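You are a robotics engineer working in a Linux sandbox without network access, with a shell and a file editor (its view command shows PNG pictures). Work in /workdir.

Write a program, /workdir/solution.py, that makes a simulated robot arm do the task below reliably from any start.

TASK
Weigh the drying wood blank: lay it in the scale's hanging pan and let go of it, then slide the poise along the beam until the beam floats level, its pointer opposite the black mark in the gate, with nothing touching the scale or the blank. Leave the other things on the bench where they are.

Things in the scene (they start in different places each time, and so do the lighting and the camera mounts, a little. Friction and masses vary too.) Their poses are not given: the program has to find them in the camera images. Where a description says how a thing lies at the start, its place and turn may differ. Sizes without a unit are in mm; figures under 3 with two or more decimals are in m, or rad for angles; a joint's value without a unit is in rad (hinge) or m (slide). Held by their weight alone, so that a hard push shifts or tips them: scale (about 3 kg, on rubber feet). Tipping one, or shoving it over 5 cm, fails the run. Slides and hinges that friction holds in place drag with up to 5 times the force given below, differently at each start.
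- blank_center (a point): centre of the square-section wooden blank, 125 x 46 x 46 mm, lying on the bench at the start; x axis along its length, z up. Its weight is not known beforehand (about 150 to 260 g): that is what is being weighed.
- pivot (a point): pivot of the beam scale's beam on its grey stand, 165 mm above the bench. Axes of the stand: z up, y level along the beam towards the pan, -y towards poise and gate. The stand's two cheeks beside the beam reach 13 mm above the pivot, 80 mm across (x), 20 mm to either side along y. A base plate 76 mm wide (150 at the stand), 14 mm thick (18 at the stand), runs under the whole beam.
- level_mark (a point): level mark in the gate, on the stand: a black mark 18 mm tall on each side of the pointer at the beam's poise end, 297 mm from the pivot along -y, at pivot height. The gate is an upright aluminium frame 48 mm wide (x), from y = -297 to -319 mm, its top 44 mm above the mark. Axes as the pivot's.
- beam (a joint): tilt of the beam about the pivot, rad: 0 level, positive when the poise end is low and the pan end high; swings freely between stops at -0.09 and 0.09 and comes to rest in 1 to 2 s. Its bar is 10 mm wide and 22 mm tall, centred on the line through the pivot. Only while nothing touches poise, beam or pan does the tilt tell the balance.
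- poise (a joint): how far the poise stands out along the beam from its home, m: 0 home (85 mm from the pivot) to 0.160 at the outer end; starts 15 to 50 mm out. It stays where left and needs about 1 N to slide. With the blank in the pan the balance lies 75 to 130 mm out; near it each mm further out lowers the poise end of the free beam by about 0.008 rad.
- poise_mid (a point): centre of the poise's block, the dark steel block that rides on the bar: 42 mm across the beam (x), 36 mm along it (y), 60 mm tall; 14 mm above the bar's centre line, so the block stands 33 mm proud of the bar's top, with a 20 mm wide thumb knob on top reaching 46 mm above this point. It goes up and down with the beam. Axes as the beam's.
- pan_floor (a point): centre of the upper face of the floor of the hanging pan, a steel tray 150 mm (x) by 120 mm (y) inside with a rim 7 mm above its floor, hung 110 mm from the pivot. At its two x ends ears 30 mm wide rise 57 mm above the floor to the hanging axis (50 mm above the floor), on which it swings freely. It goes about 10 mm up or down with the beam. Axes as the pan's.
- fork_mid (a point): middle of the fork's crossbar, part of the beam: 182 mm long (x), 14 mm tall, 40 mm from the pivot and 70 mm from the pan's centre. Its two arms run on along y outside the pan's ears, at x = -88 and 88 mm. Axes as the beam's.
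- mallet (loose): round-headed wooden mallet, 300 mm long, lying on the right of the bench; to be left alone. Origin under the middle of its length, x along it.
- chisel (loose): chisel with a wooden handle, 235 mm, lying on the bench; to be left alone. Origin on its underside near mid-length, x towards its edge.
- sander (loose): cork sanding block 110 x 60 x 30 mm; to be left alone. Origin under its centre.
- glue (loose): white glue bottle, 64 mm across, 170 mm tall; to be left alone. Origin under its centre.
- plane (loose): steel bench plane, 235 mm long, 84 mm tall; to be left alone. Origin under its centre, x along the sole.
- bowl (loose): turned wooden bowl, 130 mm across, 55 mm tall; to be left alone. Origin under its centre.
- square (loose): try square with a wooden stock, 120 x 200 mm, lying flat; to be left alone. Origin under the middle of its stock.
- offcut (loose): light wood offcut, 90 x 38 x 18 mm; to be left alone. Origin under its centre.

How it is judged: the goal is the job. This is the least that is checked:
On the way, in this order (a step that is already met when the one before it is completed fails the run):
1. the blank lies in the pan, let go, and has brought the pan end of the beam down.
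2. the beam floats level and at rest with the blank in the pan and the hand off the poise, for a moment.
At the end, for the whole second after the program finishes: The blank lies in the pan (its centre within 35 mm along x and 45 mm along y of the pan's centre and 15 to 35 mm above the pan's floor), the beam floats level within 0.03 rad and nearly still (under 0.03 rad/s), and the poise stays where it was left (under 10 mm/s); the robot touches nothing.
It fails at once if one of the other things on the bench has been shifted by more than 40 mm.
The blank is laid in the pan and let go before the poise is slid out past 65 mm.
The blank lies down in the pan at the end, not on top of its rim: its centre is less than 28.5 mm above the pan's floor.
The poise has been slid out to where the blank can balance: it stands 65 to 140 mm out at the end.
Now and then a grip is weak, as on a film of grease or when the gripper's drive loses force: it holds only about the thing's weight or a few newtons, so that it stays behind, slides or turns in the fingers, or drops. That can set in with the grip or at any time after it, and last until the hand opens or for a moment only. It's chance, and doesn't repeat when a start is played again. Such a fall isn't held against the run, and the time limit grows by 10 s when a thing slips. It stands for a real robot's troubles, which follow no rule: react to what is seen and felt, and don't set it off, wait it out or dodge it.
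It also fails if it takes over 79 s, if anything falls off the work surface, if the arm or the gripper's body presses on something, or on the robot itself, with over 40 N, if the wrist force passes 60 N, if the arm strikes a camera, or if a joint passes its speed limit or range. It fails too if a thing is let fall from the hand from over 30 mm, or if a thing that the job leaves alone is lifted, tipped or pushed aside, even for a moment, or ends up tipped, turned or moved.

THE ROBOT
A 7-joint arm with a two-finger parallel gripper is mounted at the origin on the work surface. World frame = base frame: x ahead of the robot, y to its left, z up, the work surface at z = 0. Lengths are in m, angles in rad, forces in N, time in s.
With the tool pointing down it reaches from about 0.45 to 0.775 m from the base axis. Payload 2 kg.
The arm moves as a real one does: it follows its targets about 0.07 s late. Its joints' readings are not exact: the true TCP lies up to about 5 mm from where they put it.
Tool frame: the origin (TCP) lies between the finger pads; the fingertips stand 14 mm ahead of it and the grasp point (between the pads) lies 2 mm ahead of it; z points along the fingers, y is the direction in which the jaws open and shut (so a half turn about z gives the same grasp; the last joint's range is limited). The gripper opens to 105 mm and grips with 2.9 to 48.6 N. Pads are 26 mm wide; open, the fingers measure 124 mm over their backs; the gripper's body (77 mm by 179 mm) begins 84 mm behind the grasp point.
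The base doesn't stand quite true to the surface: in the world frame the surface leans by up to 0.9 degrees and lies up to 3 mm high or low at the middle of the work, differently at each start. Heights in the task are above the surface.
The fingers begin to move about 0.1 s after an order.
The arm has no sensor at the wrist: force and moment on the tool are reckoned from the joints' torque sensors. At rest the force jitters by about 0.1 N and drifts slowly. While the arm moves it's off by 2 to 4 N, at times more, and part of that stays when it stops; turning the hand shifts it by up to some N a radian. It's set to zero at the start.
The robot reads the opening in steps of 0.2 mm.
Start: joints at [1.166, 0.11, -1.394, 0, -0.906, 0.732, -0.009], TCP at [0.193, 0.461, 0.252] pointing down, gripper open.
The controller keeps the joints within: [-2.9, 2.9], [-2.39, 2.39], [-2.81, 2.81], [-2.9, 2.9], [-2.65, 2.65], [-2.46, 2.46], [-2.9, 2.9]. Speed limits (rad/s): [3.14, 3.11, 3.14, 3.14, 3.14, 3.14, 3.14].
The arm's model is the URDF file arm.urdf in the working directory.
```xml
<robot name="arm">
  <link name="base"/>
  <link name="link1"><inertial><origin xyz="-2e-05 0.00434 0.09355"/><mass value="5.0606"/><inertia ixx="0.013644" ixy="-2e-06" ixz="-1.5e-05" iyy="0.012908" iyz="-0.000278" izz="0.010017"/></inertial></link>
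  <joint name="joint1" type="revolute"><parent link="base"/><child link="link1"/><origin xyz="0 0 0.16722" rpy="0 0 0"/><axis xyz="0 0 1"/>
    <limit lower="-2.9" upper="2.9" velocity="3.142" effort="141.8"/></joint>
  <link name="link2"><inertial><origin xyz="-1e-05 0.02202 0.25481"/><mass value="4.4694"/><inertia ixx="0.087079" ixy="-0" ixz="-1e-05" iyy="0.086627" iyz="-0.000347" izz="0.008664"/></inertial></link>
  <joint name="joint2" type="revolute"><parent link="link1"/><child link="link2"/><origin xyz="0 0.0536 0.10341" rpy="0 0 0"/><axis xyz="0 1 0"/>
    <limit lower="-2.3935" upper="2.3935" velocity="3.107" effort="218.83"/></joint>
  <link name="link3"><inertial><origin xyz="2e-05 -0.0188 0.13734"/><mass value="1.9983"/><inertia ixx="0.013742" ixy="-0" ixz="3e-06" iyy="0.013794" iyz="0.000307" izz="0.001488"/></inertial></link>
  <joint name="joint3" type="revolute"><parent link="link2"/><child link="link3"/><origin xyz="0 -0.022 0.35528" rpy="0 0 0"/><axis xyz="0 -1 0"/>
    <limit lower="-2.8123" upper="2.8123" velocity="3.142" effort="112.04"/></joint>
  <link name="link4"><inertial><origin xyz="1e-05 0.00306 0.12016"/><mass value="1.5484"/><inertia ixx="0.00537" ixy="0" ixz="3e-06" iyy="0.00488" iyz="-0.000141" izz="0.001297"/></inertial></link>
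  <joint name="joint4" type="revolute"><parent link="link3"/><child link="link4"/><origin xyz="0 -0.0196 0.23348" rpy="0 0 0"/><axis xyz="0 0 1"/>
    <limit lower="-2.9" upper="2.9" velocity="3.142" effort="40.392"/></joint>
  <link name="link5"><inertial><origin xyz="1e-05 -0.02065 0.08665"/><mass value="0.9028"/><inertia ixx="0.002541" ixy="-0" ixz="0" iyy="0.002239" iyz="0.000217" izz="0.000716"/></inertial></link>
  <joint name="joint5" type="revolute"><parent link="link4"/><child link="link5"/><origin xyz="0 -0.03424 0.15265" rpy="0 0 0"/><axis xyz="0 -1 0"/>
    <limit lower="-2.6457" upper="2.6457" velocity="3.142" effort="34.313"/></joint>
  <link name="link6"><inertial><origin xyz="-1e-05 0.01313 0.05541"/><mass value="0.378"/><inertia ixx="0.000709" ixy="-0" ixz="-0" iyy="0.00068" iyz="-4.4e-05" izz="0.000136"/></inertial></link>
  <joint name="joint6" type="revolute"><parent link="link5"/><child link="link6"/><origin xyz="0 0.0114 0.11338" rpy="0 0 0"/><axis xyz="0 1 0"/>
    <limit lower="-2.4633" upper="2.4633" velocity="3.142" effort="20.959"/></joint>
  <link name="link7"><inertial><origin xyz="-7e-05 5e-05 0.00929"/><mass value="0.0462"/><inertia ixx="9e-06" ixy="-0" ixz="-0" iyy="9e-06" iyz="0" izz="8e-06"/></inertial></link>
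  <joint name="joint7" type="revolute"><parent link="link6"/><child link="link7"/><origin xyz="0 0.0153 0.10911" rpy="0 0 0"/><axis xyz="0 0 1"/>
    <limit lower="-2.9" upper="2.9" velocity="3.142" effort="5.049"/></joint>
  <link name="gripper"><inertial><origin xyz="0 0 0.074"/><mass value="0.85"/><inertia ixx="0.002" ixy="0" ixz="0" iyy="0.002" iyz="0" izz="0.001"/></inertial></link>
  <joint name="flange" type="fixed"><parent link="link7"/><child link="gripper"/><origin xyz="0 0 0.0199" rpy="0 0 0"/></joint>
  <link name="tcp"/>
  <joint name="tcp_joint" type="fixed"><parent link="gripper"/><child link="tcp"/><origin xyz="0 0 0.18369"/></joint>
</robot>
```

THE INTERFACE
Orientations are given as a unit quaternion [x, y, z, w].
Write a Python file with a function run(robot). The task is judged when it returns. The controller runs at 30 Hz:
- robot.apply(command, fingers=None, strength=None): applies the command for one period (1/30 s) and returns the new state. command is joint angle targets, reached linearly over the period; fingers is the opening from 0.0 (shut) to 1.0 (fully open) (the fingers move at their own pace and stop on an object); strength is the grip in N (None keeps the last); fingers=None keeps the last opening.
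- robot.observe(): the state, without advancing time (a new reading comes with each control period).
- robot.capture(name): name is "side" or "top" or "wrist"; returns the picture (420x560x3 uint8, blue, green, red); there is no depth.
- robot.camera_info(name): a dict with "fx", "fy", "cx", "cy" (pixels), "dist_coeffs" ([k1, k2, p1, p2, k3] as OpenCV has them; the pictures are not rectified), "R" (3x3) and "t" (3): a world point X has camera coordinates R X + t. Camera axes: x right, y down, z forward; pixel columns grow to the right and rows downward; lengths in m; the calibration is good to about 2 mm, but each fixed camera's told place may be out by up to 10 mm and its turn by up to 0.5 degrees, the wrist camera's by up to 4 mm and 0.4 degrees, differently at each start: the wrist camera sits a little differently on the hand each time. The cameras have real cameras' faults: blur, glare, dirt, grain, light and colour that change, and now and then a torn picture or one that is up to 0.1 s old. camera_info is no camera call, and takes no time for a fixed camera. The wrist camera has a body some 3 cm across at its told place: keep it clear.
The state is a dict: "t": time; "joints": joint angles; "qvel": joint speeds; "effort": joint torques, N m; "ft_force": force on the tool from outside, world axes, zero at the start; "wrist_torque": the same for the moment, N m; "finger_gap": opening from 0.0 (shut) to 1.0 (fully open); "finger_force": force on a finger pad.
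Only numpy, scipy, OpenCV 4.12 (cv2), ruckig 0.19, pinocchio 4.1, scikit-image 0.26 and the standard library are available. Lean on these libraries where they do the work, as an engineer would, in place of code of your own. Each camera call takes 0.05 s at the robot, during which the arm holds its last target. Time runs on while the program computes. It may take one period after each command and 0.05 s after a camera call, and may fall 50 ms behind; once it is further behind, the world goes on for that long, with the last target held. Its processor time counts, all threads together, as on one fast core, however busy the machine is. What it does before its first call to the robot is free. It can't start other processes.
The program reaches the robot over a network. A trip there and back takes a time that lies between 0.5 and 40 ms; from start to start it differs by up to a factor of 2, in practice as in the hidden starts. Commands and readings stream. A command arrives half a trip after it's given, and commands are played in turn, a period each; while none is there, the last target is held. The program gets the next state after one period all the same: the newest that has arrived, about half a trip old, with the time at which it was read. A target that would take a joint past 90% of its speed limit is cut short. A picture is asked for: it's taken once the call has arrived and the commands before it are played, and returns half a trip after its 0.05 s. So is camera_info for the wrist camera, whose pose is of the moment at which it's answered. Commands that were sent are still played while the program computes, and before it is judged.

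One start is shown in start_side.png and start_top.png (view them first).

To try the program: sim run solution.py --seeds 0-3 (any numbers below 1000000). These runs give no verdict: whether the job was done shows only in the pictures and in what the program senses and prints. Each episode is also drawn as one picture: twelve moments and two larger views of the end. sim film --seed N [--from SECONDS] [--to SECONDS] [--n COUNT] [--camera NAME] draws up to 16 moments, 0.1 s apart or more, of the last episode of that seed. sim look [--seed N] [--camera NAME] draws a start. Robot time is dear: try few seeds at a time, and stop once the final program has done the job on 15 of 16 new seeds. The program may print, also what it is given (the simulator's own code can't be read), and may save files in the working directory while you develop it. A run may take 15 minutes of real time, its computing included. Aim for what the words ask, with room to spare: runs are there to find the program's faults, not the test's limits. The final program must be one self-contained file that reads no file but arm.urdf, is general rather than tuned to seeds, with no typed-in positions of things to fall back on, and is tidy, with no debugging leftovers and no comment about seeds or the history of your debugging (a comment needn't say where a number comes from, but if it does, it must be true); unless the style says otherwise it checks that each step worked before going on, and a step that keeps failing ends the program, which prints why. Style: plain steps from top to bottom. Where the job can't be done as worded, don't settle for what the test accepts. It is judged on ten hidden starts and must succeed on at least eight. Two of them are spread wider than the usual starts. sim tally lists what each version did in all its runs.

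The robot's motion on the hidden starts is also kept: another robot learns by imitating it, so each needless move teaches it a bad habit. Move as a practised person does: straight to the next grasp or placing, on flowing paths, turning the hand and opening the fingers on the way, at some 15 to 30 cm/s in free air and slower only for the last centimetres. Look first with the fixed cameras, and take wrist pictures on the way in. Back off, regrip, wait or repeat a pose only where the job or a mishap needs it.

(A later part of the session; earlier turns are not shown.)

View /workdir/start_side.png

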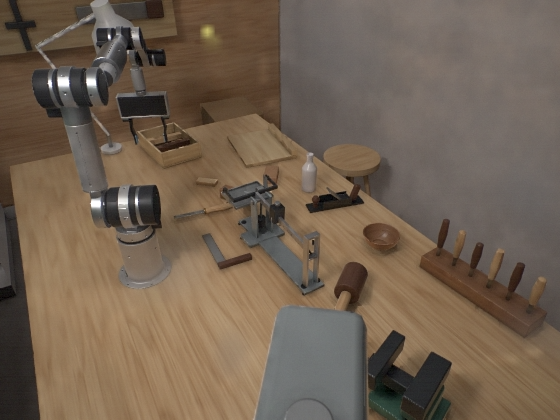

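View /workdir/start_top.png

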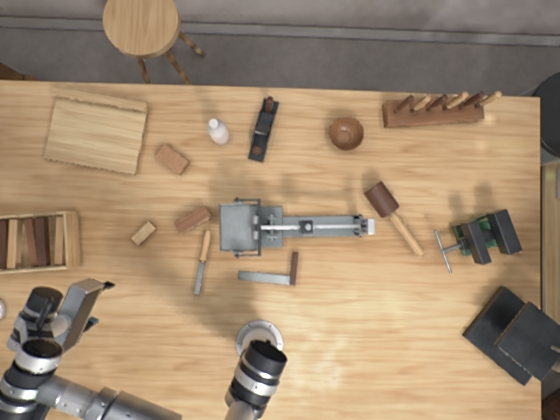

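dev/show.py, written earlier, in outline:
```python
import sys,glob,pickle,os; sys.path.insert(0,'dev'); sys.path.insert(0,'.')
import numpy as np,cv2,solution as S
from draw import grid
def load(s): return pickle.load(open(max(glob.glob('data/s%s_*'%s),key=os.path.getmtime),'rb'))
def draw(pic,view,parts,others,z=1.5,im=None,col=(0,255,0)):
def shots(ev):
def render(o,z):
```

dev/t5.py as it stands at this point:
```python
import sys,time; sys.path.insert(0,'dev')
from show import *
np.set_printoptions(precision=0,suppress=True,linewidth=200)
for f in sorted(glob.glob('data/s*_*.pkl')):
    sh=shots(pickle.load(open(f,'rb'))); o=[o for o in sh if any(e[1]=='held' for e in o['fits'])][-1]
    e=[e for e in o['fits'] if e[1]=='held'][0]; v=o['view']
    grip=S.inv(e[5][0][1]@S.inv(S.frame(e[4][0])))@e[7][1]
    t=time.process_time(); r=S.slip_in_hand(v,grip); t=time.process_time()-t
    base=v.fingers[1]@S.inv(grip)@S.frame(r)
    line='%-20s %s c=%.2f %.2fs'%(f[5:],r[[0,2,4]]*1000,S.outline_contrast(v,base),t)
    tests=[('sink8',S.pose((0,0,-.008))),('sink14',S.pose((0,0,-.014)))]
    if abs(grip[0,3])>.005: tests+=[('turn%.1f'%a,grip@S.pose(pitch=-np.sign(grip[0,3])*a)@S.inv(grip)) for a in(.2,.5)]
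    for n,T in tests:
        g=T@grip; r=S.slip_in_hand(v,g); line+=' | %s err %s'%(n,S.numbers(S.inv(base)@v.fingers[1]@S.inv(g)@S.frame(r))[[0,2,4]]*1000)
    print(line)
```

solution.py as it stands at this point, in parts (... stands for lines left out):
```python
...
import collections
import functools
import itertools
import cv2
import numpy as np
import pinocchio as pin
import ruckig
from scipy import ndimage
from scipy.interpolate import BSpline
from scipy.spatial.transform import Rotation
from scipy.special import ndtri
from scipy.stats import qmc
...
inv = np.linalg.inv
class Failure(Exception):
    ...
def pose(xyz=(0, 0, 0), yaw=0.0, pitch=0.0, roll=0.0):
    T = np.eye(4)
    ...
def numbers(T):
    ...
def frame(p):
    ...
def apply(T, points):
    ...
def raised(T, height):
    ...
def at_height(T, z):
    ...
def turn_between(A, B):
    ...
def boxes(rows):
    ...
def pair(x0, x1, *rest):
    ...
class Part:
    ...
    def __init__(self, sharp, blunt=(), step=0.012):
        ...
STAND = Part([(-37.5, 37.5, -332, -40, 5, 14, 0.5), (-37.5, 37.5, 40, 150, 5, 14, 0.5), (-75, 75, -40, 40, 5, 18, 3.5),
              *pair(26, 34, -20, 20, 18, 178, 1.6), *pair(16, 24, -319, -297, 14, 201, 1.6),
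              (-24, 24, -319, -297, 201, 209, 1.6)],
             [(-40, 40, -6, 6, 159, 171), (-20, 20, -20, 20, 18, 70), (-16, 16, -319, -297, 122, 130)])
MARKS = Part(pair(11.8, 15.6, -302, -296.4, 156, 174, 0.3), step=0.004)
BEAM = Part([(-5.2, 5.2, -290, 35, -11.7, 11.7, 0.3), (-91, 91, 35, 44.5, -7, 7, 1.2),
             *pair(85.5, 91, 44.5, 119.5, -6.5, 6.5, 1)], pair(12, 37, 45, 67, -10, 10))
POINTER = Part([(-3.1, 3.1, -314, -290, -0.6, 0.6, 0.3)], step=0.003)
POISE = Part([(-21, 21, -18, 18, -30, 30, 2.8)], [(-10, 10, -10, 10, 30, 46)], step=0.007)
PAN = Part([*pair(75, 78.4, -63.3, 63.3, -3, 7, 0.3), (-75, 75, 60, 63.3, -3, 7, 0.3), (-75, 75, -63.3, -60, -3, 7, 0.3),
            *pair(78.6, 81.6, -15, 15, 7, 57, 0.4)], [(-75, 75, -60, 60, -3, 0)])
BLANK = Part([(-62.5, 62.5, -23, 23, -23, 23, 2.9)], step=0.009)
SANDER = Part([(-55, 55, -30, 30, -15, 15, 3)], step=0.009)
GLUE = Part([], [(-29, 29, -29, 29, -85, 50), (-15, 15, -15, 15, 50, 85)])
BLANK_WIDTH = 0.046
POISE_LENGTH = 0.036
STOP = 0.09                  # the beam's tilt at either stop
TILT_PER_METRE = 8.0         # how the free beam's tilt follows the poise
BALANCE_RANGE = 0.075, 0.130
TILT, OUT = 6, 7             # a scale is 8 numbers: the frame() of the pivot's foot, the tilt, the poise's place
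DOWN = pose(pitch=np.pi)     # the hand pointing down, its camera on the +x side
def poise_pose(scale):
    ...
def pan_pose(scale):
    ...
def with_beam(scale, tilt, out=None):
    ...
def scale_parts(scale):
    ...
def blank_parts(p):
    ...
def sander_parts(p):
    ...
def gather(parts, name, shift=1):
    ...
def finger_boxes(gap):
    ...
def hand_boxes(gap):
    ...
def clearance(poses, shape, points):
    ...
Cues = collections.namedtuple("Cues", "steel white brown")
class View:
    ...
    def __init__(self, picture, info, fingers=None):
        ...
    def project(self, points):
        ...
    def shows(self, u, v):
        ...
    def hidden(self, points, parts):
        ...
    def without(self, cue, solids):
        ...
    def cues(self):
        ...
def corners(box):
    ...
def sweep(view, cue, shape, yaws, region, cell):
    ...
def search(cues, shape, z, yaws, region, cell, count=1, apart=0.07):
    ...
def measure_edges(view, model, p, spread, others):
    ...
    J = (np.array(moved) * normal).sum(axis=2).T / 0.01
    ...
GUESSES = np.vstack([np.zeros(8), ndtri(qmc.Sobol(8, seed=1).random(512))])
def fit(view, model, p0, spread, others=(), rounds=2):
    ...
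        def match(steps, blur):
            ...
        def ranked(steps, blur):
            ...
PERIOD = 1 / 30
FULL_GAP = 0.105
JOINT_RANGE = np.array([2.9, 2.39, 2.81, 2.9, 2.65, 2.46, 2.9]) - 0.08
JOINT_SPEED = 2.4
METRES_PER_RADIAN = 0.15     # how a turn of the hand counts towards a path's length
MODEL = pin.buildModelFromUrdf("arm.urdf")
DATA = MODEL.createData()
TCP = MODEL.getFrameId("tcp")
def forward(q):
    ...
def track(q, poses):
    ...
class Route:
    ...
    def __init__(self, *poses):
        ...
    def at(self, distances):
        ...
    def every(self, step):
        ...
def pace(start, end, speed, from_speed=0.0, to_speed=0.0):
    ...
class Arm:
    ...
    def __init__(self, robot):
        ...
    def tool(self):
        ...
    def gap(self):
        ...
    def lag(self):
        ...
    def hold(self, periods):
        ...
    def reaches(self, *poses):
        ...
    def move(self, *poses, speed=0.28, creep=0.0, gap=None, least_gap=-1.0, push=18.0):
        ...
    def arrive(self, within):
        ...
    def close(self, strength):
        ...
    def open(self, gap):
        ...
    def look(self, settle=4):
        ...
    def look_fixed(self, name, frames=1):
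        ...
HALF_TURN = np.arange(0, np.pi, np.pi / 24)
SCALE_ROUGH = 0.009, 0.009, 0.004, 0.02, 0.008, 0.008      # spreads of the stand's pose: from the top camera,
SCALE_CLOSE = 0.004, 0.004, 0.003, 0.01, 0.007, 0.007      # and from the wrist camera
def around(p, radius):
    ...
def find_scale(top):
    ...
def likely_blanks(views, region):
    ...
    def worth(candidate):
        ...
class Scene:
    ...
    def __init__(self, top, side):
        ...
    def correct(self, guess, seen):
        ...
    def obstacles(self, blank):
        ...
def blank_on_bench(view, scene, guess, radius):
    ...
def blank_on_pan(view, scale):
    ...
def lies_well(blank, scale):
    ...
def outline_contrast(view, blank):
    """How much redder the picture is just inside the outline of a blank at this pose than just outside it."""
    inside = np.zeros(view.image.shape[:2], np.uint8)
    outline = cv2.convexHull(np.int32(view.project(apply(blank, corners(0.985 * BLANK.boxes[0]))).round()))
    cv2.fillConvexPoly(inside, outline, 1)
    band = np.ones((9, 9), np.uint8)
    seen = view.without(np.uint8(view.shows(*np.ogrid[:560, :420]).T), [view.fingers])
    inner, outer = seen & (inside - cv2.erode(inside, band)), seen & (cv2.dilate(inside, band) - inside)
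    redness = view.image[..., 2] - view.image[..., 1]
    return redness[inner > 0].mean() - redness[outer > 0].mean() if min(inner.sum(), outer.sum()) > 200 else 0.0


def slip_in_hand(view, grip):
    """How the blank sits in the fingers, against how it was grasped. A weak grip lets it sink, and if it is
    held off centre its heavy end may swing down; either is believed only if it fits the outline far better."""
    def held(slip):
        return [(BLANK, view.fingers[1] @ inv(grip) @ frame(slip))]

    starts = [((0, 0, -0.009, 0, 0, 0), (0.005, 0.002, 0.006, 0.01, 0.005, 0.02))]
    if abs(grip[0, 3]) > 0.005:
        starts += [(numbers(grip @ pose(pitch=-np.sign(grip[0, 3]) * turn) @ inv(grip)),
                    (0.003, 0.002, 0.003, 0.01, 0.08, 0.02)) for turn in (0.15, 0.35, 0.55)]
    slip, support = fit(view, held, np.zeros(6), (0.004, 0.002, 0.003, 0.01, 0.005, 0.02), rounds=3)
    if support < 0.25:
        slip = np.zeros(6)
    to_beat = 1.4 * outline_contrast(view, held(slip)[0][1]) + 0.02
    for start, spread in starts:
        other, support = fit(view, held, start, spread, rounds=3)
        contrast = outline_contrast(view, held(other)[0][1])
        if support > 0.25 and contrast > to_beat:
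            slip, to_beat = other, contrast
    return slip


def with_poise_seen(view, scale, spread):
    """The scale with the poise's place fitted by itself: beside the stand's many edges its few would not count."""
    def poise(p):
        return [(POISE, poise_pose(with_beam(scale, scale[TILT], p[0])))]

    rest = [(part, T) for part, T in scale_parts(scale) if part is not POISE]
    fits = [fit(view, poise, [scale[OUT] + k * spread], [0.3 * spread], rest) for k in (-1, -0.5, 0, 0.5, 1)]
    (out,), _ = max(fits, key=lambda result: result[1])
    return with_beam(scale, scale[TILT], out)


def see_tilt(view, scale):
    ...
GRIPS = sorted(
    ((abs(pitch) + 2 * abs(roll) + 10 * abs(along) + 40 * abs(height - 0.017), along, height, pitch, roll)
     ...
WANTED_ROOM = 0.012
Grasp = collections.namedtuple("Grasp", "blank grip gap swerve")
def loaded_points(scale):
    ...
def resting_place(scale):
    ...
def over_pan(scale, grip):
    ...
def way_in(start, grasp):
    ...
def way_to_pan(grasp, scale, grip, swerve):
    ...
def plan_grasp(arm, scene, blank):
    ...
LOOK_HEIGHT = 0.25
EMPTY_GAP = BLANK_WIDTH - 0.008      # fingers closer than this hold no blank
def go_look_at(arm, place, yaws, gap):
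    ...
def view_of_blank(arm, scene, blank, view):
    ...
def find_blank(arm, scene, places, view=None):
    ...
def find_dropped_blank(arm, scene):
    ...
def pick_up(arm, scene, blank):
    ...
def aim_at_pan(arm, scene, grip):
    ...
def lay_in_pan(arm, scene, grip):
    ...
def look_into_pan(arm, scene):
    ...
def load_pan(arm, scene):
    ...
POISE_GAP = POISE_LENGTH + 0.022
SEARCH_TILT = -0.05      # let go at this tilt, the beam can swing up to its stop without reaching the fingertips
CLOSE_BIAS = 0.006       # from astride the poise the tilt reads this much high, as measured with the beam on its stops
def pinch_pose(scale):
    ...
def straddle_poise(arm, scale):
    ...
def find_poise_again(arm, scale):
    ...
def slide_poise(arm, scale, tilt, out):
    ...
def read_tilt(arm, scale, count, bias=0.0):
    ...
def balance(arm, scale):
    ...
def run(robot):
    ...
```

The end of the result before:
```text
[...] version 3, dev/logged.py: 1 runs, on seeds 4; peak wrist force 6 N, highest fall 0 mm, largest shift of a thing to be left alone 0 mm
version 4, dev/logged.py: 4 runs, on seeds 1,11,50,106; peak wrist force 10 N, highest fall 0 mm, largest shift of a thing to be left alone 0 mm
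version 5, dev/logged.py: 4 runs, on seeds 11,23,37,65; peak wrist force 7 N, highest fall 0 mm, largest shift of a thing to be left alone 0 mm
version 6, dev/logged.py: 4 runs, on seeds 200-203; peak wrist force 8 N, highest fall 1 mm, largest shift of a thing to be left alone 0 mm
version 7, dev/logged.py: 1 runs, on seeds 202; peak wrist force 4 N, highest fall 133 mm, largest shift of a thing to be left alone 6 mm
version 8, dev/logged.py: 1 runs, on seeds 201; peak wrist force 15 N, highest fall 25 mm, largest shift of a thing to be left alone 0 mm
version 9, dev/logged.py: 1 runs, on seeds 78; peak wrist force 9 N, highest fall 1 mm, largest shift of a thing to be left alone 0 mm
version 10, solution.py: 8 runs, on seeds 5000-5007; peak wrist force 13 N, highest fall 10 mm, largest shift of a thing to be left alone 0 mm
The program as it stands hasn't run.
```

```bash
cd /workdir && cat > dev/t6.py <<'E'
import sys,time; sys.path.insert(0,'dev')
from show import *
np.set_printoptions(precision=0,suppress=True,linewidth=200)
def oc(view, blank, k):
    inside = np.zeros(view.image.shape[:2], np.uint8)
    outline = cv2.convexHull(np.int32(view.project(S.apply(blank, S.corners(0.985 * S.BLANK.boxes[0]))).round()))
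    cv2.fillConvexPoly(inside, outline, 1)
    band = np.ones((k, k), np.uint8)
    seen = view.without(np.uint8(view.shows(*np.ogrid[:560, :420]).T), [view.fingers])
    inner, outer = seen & (inside - cv2.erode(inside, band)), seen & (cv2.dilate(inside, band) - inside)
    redness = view.image[..., 2] - view.image[..., 1]
    return redness[inner > 0].mean() - redness[outer > 0].mean()
for f in sorted(glob.glob('data/s*_*.pkl')):
    sh=shots(pickle.load(open(f,'rb'))); o=[o for o in sh if any(e[1]=='held' for e in o['fits'])][-1]
    e=[e for e in o['fits'] if e[1]=='held'][0]; v=o['view']
    grip=S.inv(e[5][0][1]@S.inv(S.frame(e[4][0])))@e[7][1]
    r=S.slip_in_hand(v,grip); base=v.fingers[1]@S.inv(grip)@S.frame(r)
    line='%-18s'%f[5:]
    for d in (0,.008,.014):
        g=S.pose((0,0,-d))@grip
        held=lambda s:[(S.BLANK,v.fingers[1]@S.inv(g)@S.frame(s))]
        a,sa=S.fit(v,held,np.zeros(6),(0.004, 0.002, 0.003, 0.01, 0.005, 0.02),rounds=3)
        b,sb=S.fit(v,held,(0,0,-.009,0,0,0),(0.005, 0.002, 0.006, 0.01, 0.005, 0.02),rounds=3)
        ea,eb=(S.numbers(S.inv(base)@held(x)[0][1])[2]*1000 for x in (a,b))
        line+=' | %3.0f s%.2f c%.2f ; %3.0f s%.2f c%.2f'%(ea,sa,oc(v,held(a)[0][1],5),eb,sb,oc(v,held(b)[0][1],5))
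    print(line)
E
OMP_NUM_THREADS=1 python3 dev/t6.py; OMP_NUM_THREADS=1 python3 dev/t5.py
```

```text
s106_19463.pkl     |   0 s0.43 c0.07 ;  -7 s0.45 c0.07 |   9 s0.49 c0.09 ;   0 s0.45 c0.07 |  11 s0.48 c0.09 ;   9 s0.50 c0.09
s11_19159.pkl      |   0 s0.49 c0.08 ;  -2 s0.55 c0.08 |   9 s0.47 c0.06 ;  -1 s0.41 c0.02 |  15 s0.41 c0.05 ;   0 s0.54 c0.08
s11_20393.pkl      |   0 s0.63 c0.09 ;  -1 s0.66 c0.09 |   9 s0.55 c0.06 ;  -0 s0.67 c0.09 |  16 s0.58 c0.06 ;   0 s0.66 c0.09
s1_18931.pkl       |  -0 s0.55 c0.05 ; -10 s0.51 c0.04 |   9 s0.42 c0.02 ;  -0 s0.63 c0.05 |  12 s0.41 c0.02 ;   1 s0.64 c0.05
s200_21023.pkl     |  -0 s0.45 c0.06 ;  -8 s0.37 c0.04 |   7 s0.43 c0.04 ;   0 s0.51 c0.06 |  14 s0.47 c0.04 ;   1 s0.52 c0.06
s201_21008.pkl     |  -0 s0.48 c0.09 ;  -8 s0.50 c0.06 |   7 s0.46 c0.07 ;   0 s0.56 c0.09 |  14 s0.54 c0.05 ;   1 s0.54 c0.09
s201_21243.pkl     |   0 s0.43 c0.09 ;  -8 s0.45 c0.06 |   6 s0.49 c0.08 ;   1 s0.51 c0.09 |  12 s0.53 c0.07 ;   2 s0.52 c0.09
s202_21025.pkl     |   0 s0.64 c0.08 ;  -2 s0.64 c0.08 |   9 s0.49 c0.06 ;  -1 s0.68 c0.08 |  15 s0.41 c0.05 ;   4 s0.61 c0.06
s202_21191.pkl     |  -0 s0.66 c0.08 ;  -9 s0.51 c0.05 |   6 s0.62 c0.06 ;  -0 s0.70 c0.08 |  13 s0.52 c0.06 ;   5 s0.65 c0.06
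s203_21045.pkl     |   0 s0.35 c0.06 ;  -5 s0.37 c0.06 |   9 s0.30 c0.04 ;  -1 s0.37 c0.06 |  15 s0.32 c0.03 ;   0 s0.41 c0.06
s23_20232.pkl      |   0 s0.45 c0.05 ;   0 s0.57 c0.05 |   3 s0.46 c0.04 ;   2 s0.58 c0.05 |   8 s0.37 c0.03 ;   3 s0.59 c0.05
s37_20319.pkl      |   0 s0.59 c0.06 ;  -2 s0.73 c0.07 |   6 s0.45 c0.04 ;  -1 s0.69 c0.07 |  15 s0.33 c0.02 ;   0 s0.65 c0.06
s4_18736.pkl       |   0 s0.59 c0.08 ;  -8 s0.51 c0.05 |   7 s0.55 c0.05 ;   0 s0.62 c0.08 |  14 s0.59 c0.05 ;   1 s0.62 c0.07
s50_19332.pkl      |  -0 s0.64 c0.07 ;  -1 s0.67 c0.07 |   9 s0.52 c0.05 ;  -0 s0.69 c0.07 |  14 s0.53 c0.04 ;   0 s0.68 c0.07
s65_20464.pkl      |   0 s0.56 c0.07 ; -10 s0.51 c0.05 |   7 s0.64 c0.08 ;   1 s0.63 c0.08 |  11 s0.55 c0.07 ;   6 s0.65 c0.08
s78_21284.pkl      |   0 s0.58 c0.06 ;  -8 s0.75 c0.08 |   6 s0.56 c0.05 ;  -6 s0.71 c0.08 |  12 s0.56 c0.05 ;   4 s0.63 c0.05
s106_19463.pkl       [3. 0. 1.] c=0.13 0.11s | sink8 err [ 0.  9. -1.] | sink14 err [ 0. 11. -0.]
s11_19159.pkl        [-1. -1. -0.] c=0.14 0.07s | sink8 err [ 0.  9. -0.] | sink14 err [ 0. 15.  0.]
s11_20393.pkl        [ 1. -1.  1.] c=0.15 0.07s | sink8 err [ 0.  9. -1.] | sink14 err [ 0. 16. -1.]
s1_18931.pkl         [2. 0. 0.] c=0.10 0.16s | sink8 err [ 0. -0. -0.] | sink14 err [-0.  1.  0.] | turn0.2 err [ -0.  -0. -19.] | turn0.5 err [-0.  1. 27.]
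s200_21023.pkl       [1. 1. 0.] c=0.10 0.08s | sink8 err [-0.  7.  0.] | sink14 err [ 0. 14. -0.]
s201_21008.pkl       [1. 1. 1.] c=0.16 0.06s | sink8 err [ 0.  7. -0.] | sink14 err [-0.  1.  0.]
s201_21243.pkl       [1. 2. 1.] c=0.16 0.07s | sink8 err [-0.  6.  0.] | sink14 err [ 0. 12.  0.]
s202_21025.pkl       [-2. -1. -0.] c=0.13 0.07s | sink8 err [ 0.  9. -0.] | sink14 err [ 1. 15.  1.]
s202_21191.pkl       [0. 0. 0.] c=0.14 0.06s | sink8 err [ 0.  6. -0.] | sink14 err [ 0. 13.  0.]
s203_21045.pkl       [-3. -1.  0.] c=0.10 0.05s | sink8 err [-0.  9. -0.] | sink14 err [-0.  0. -0.]
s23_20232.pkl        [ 4.  4. -0.] c=0.08 0.11s | sink8 err [-3.  3.  0.] | sink14 err [-7.  8.  0.] | turn0.2 err [  -4.   -1. -199.] | turn0.5 err [ -1.  -1. -52.]
s37_20319.pkl        [ 3. -1.  0.] c=0.11 0.11s | sink8 err [-6.  6.  0.] | sink14 err [0. 0. 0.] | turn0.2 err [   3.   -9. -200.] | turn0.5 err [-0.  1. 21.]
s4_18736.pkl         [2. 1. 1.] c=0.13 0.05s | sink8 err [ 0.  7. -1.] | sink14 err [ 0. 14. -1.]
s50_19332.pkl        [ 1. -1.  0.] c=0.11 0.12s | sink8 err [-3.  9. -0.] | sink14 err [-4. 14. -0.] | turn0.2 err [   0.    5. -200.] | turn0.5 err [-0.  1. 33.]
s65_20464.pkl        [-3.  1.  0.] c=0.12 0.05s | sink8 err [ 0.  7. -1.] | sink14 err [ 0. 11. -1.]
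s78_21284.pkl        [ 1. -0.  0.] c=0.10 0.14s | sink8 err [-1.  6.  0.] | sink14 err [-2. 12.  0.] | turn0.2 err [ -0.  -1. 153.] | turn0.5 err [ -0.  -2. 108.]
```

```bash
cd /workdir && python3 - <<'E'
s=open('solution.py').read()
a=s.index('def slip_in_hand'); b=s.index('def with_poise_seen')
s=s[:a]+'''def slip_in_hand(view, grip):
    """How the blank sits in the fingers, against how it was grasped. A weak grip lets it sink, and if it is held
    off centre its heavy end may swing down; either is believed only if it fits the outline better by a margin."""
    def held(slip):
        return [(BLANK, view.fingers[1] @ inv(grip) @ frame(slip))]

    mishaps = [((0, 0, -0.009, 0, 0, 0), (0.005, 0.002, 0.006, 0.01, 0.005, 0.02), 1.15)]
    if abs(grip[0, 3]) > 0.005:
        mishaps += [(numbers(grip @ pose(pitch=-np.sign(grip[0, 3]) * turn) @ inv(grip)),
                     (0.003, 0.002, 0.003, 0.01, 0.08, 0.02), 1.6) for turn in (0.15, 0.35, 0.55)]
    slip, support = fit(view, held, np.zeros(6), (0.004, 0.002, 0.003, 0.01, 0.005, 0.02), rounds=3)
    if support < 0.25:
        slip = np.zeros(6)
    plain = best = max(outline_contrast(view, held(slip)[0][1]), 0.02)
    for start, spread, margin in mishaps:
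        other, support = fit(view, held, start, spread, rounds=3)
        contrast = outline_contrast(view, held(other)[0][1])
        if support > 0.25 and contrast > max(best, margin * plain):
            slip, best = other, contrast
    return slip


'''+s[b:]
s=s.replace("band = np.ones((9, 9), np.uint8)","band = np.ones((5, 5), np.uint8)").replace("outer.sum()) > 200","outer.sum()) > 100")
open('solution.py','w').write(s)
E
OMP_NUM_THREADS=1 python3 dev/t5.py; awk 'length>122{print FILENAME": "FNR": "length}' solution.py
```

```text
s106_19463.pkl       [3. 0. 1.] c=0.07 0.07s | sink8 err [ 0.  9. -1.] | sink14 err [ 0. 11. -0.]
s11_19159.pkl        [-1. -1. -0.] c=0.08 0.06s | sink8 err [ 0.  9. -0.] | sink14 err [0. 0. 0.]
s11_20393.pkl        [ 1. -1.  1.] c=0.09 0.06s | sink8 err [-0. -0. -0.] | sink14 err [0. 0. 0.]
s1_18931.pkl         [2. 0. 0.] c=0.05 0.11s | sink8 err [ 0. -0. -0.] | sink14 err [-0.  1.  0.] | turn0.2 err [ -0.  -0. -19.] | turn0.5 err [-0.  1. 27.]
s200_21023.pkl       [1. 1. 0.] c=0.06 0.08s | sink8 err [0. 0. 0.] | sink14 err [-0.  1.  0.]
s201_21008.pkl       [1. 1. 1.] c=0.09 0.06s | sink8 err [-0.  0. -0.] | sink14 err [-0.  1.  0.]
s201_21243.pkl       [1. 2. 1.] c=0.09 0.07s | sink8 err [-0.  1.  0.] | sink14 err [-0.  2.  0.]
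s202_21025.pkl       [-2. -1. -0.] c=0.08 0.06s | sink8 err [ 0. -1. -0.] | sink14 err [ 0.  4. -0.]
s202_21191.pkl       [0. 0. 0.] c=0.08 0.07s | sink8 err [-0. -0. -0.] | sink14 err [ 0. 13.  0.]
s203_21045.pkl       [-3. -1.  0.] c=0.06 0.06s | sink8 err [ 0. -1.  0.] | sink14 err [-0.  0. -0.]
s23_20232.pkl        [ 4.  4. -0.] c=0.05 0.13s | sink8 err [-3.  3.  0.] | sink14 err [-2.  3.  0.] | turn0.2 err [  -4.   -1. -199.] | turn0.5 err [ -1.  -1. -52.]
s37_20319.pkl        [ 3. -1.  0.] c=0.06 0.10s | sink8 err [ 1. -1. -0.] | sink14 err [0. 0. 0.] | turn0.2 err [   3.   -9. -200.] | turn0.5 err [-0.  1. 21.]
s4_18736.pkl         [2. 1. 1.] c=0.08 0.08s | sink8 err [0. 0. 0.] | sink14 err [0. 1. 0.]
s50_19332.pkl        [ 1. -1.  0.] c=0.07 0.11s | sink8 err [ 0. -0. -0.] | sink14 err [-0.  0.  0.] | turn0.2 err [-0.  1. 69.] | turn0.5 err [-0.  1. 33.]
s65_20464.pkl        [-3.  1.  0.] c=0.07 0.06s | sink8 err [ 0.  7. -1.] | sink14 err [ 0.  6. -1.]
s78_21284.pkl        [ 2. -8.  0.] c=0.08 0.14s | sink8 err [-0.  2.  0.] | sink14 err [-4. 20.  0.] | turn0.2 err [ -2.   7. 153.] | turn0.5 err [ -2.   6. 108.]
```

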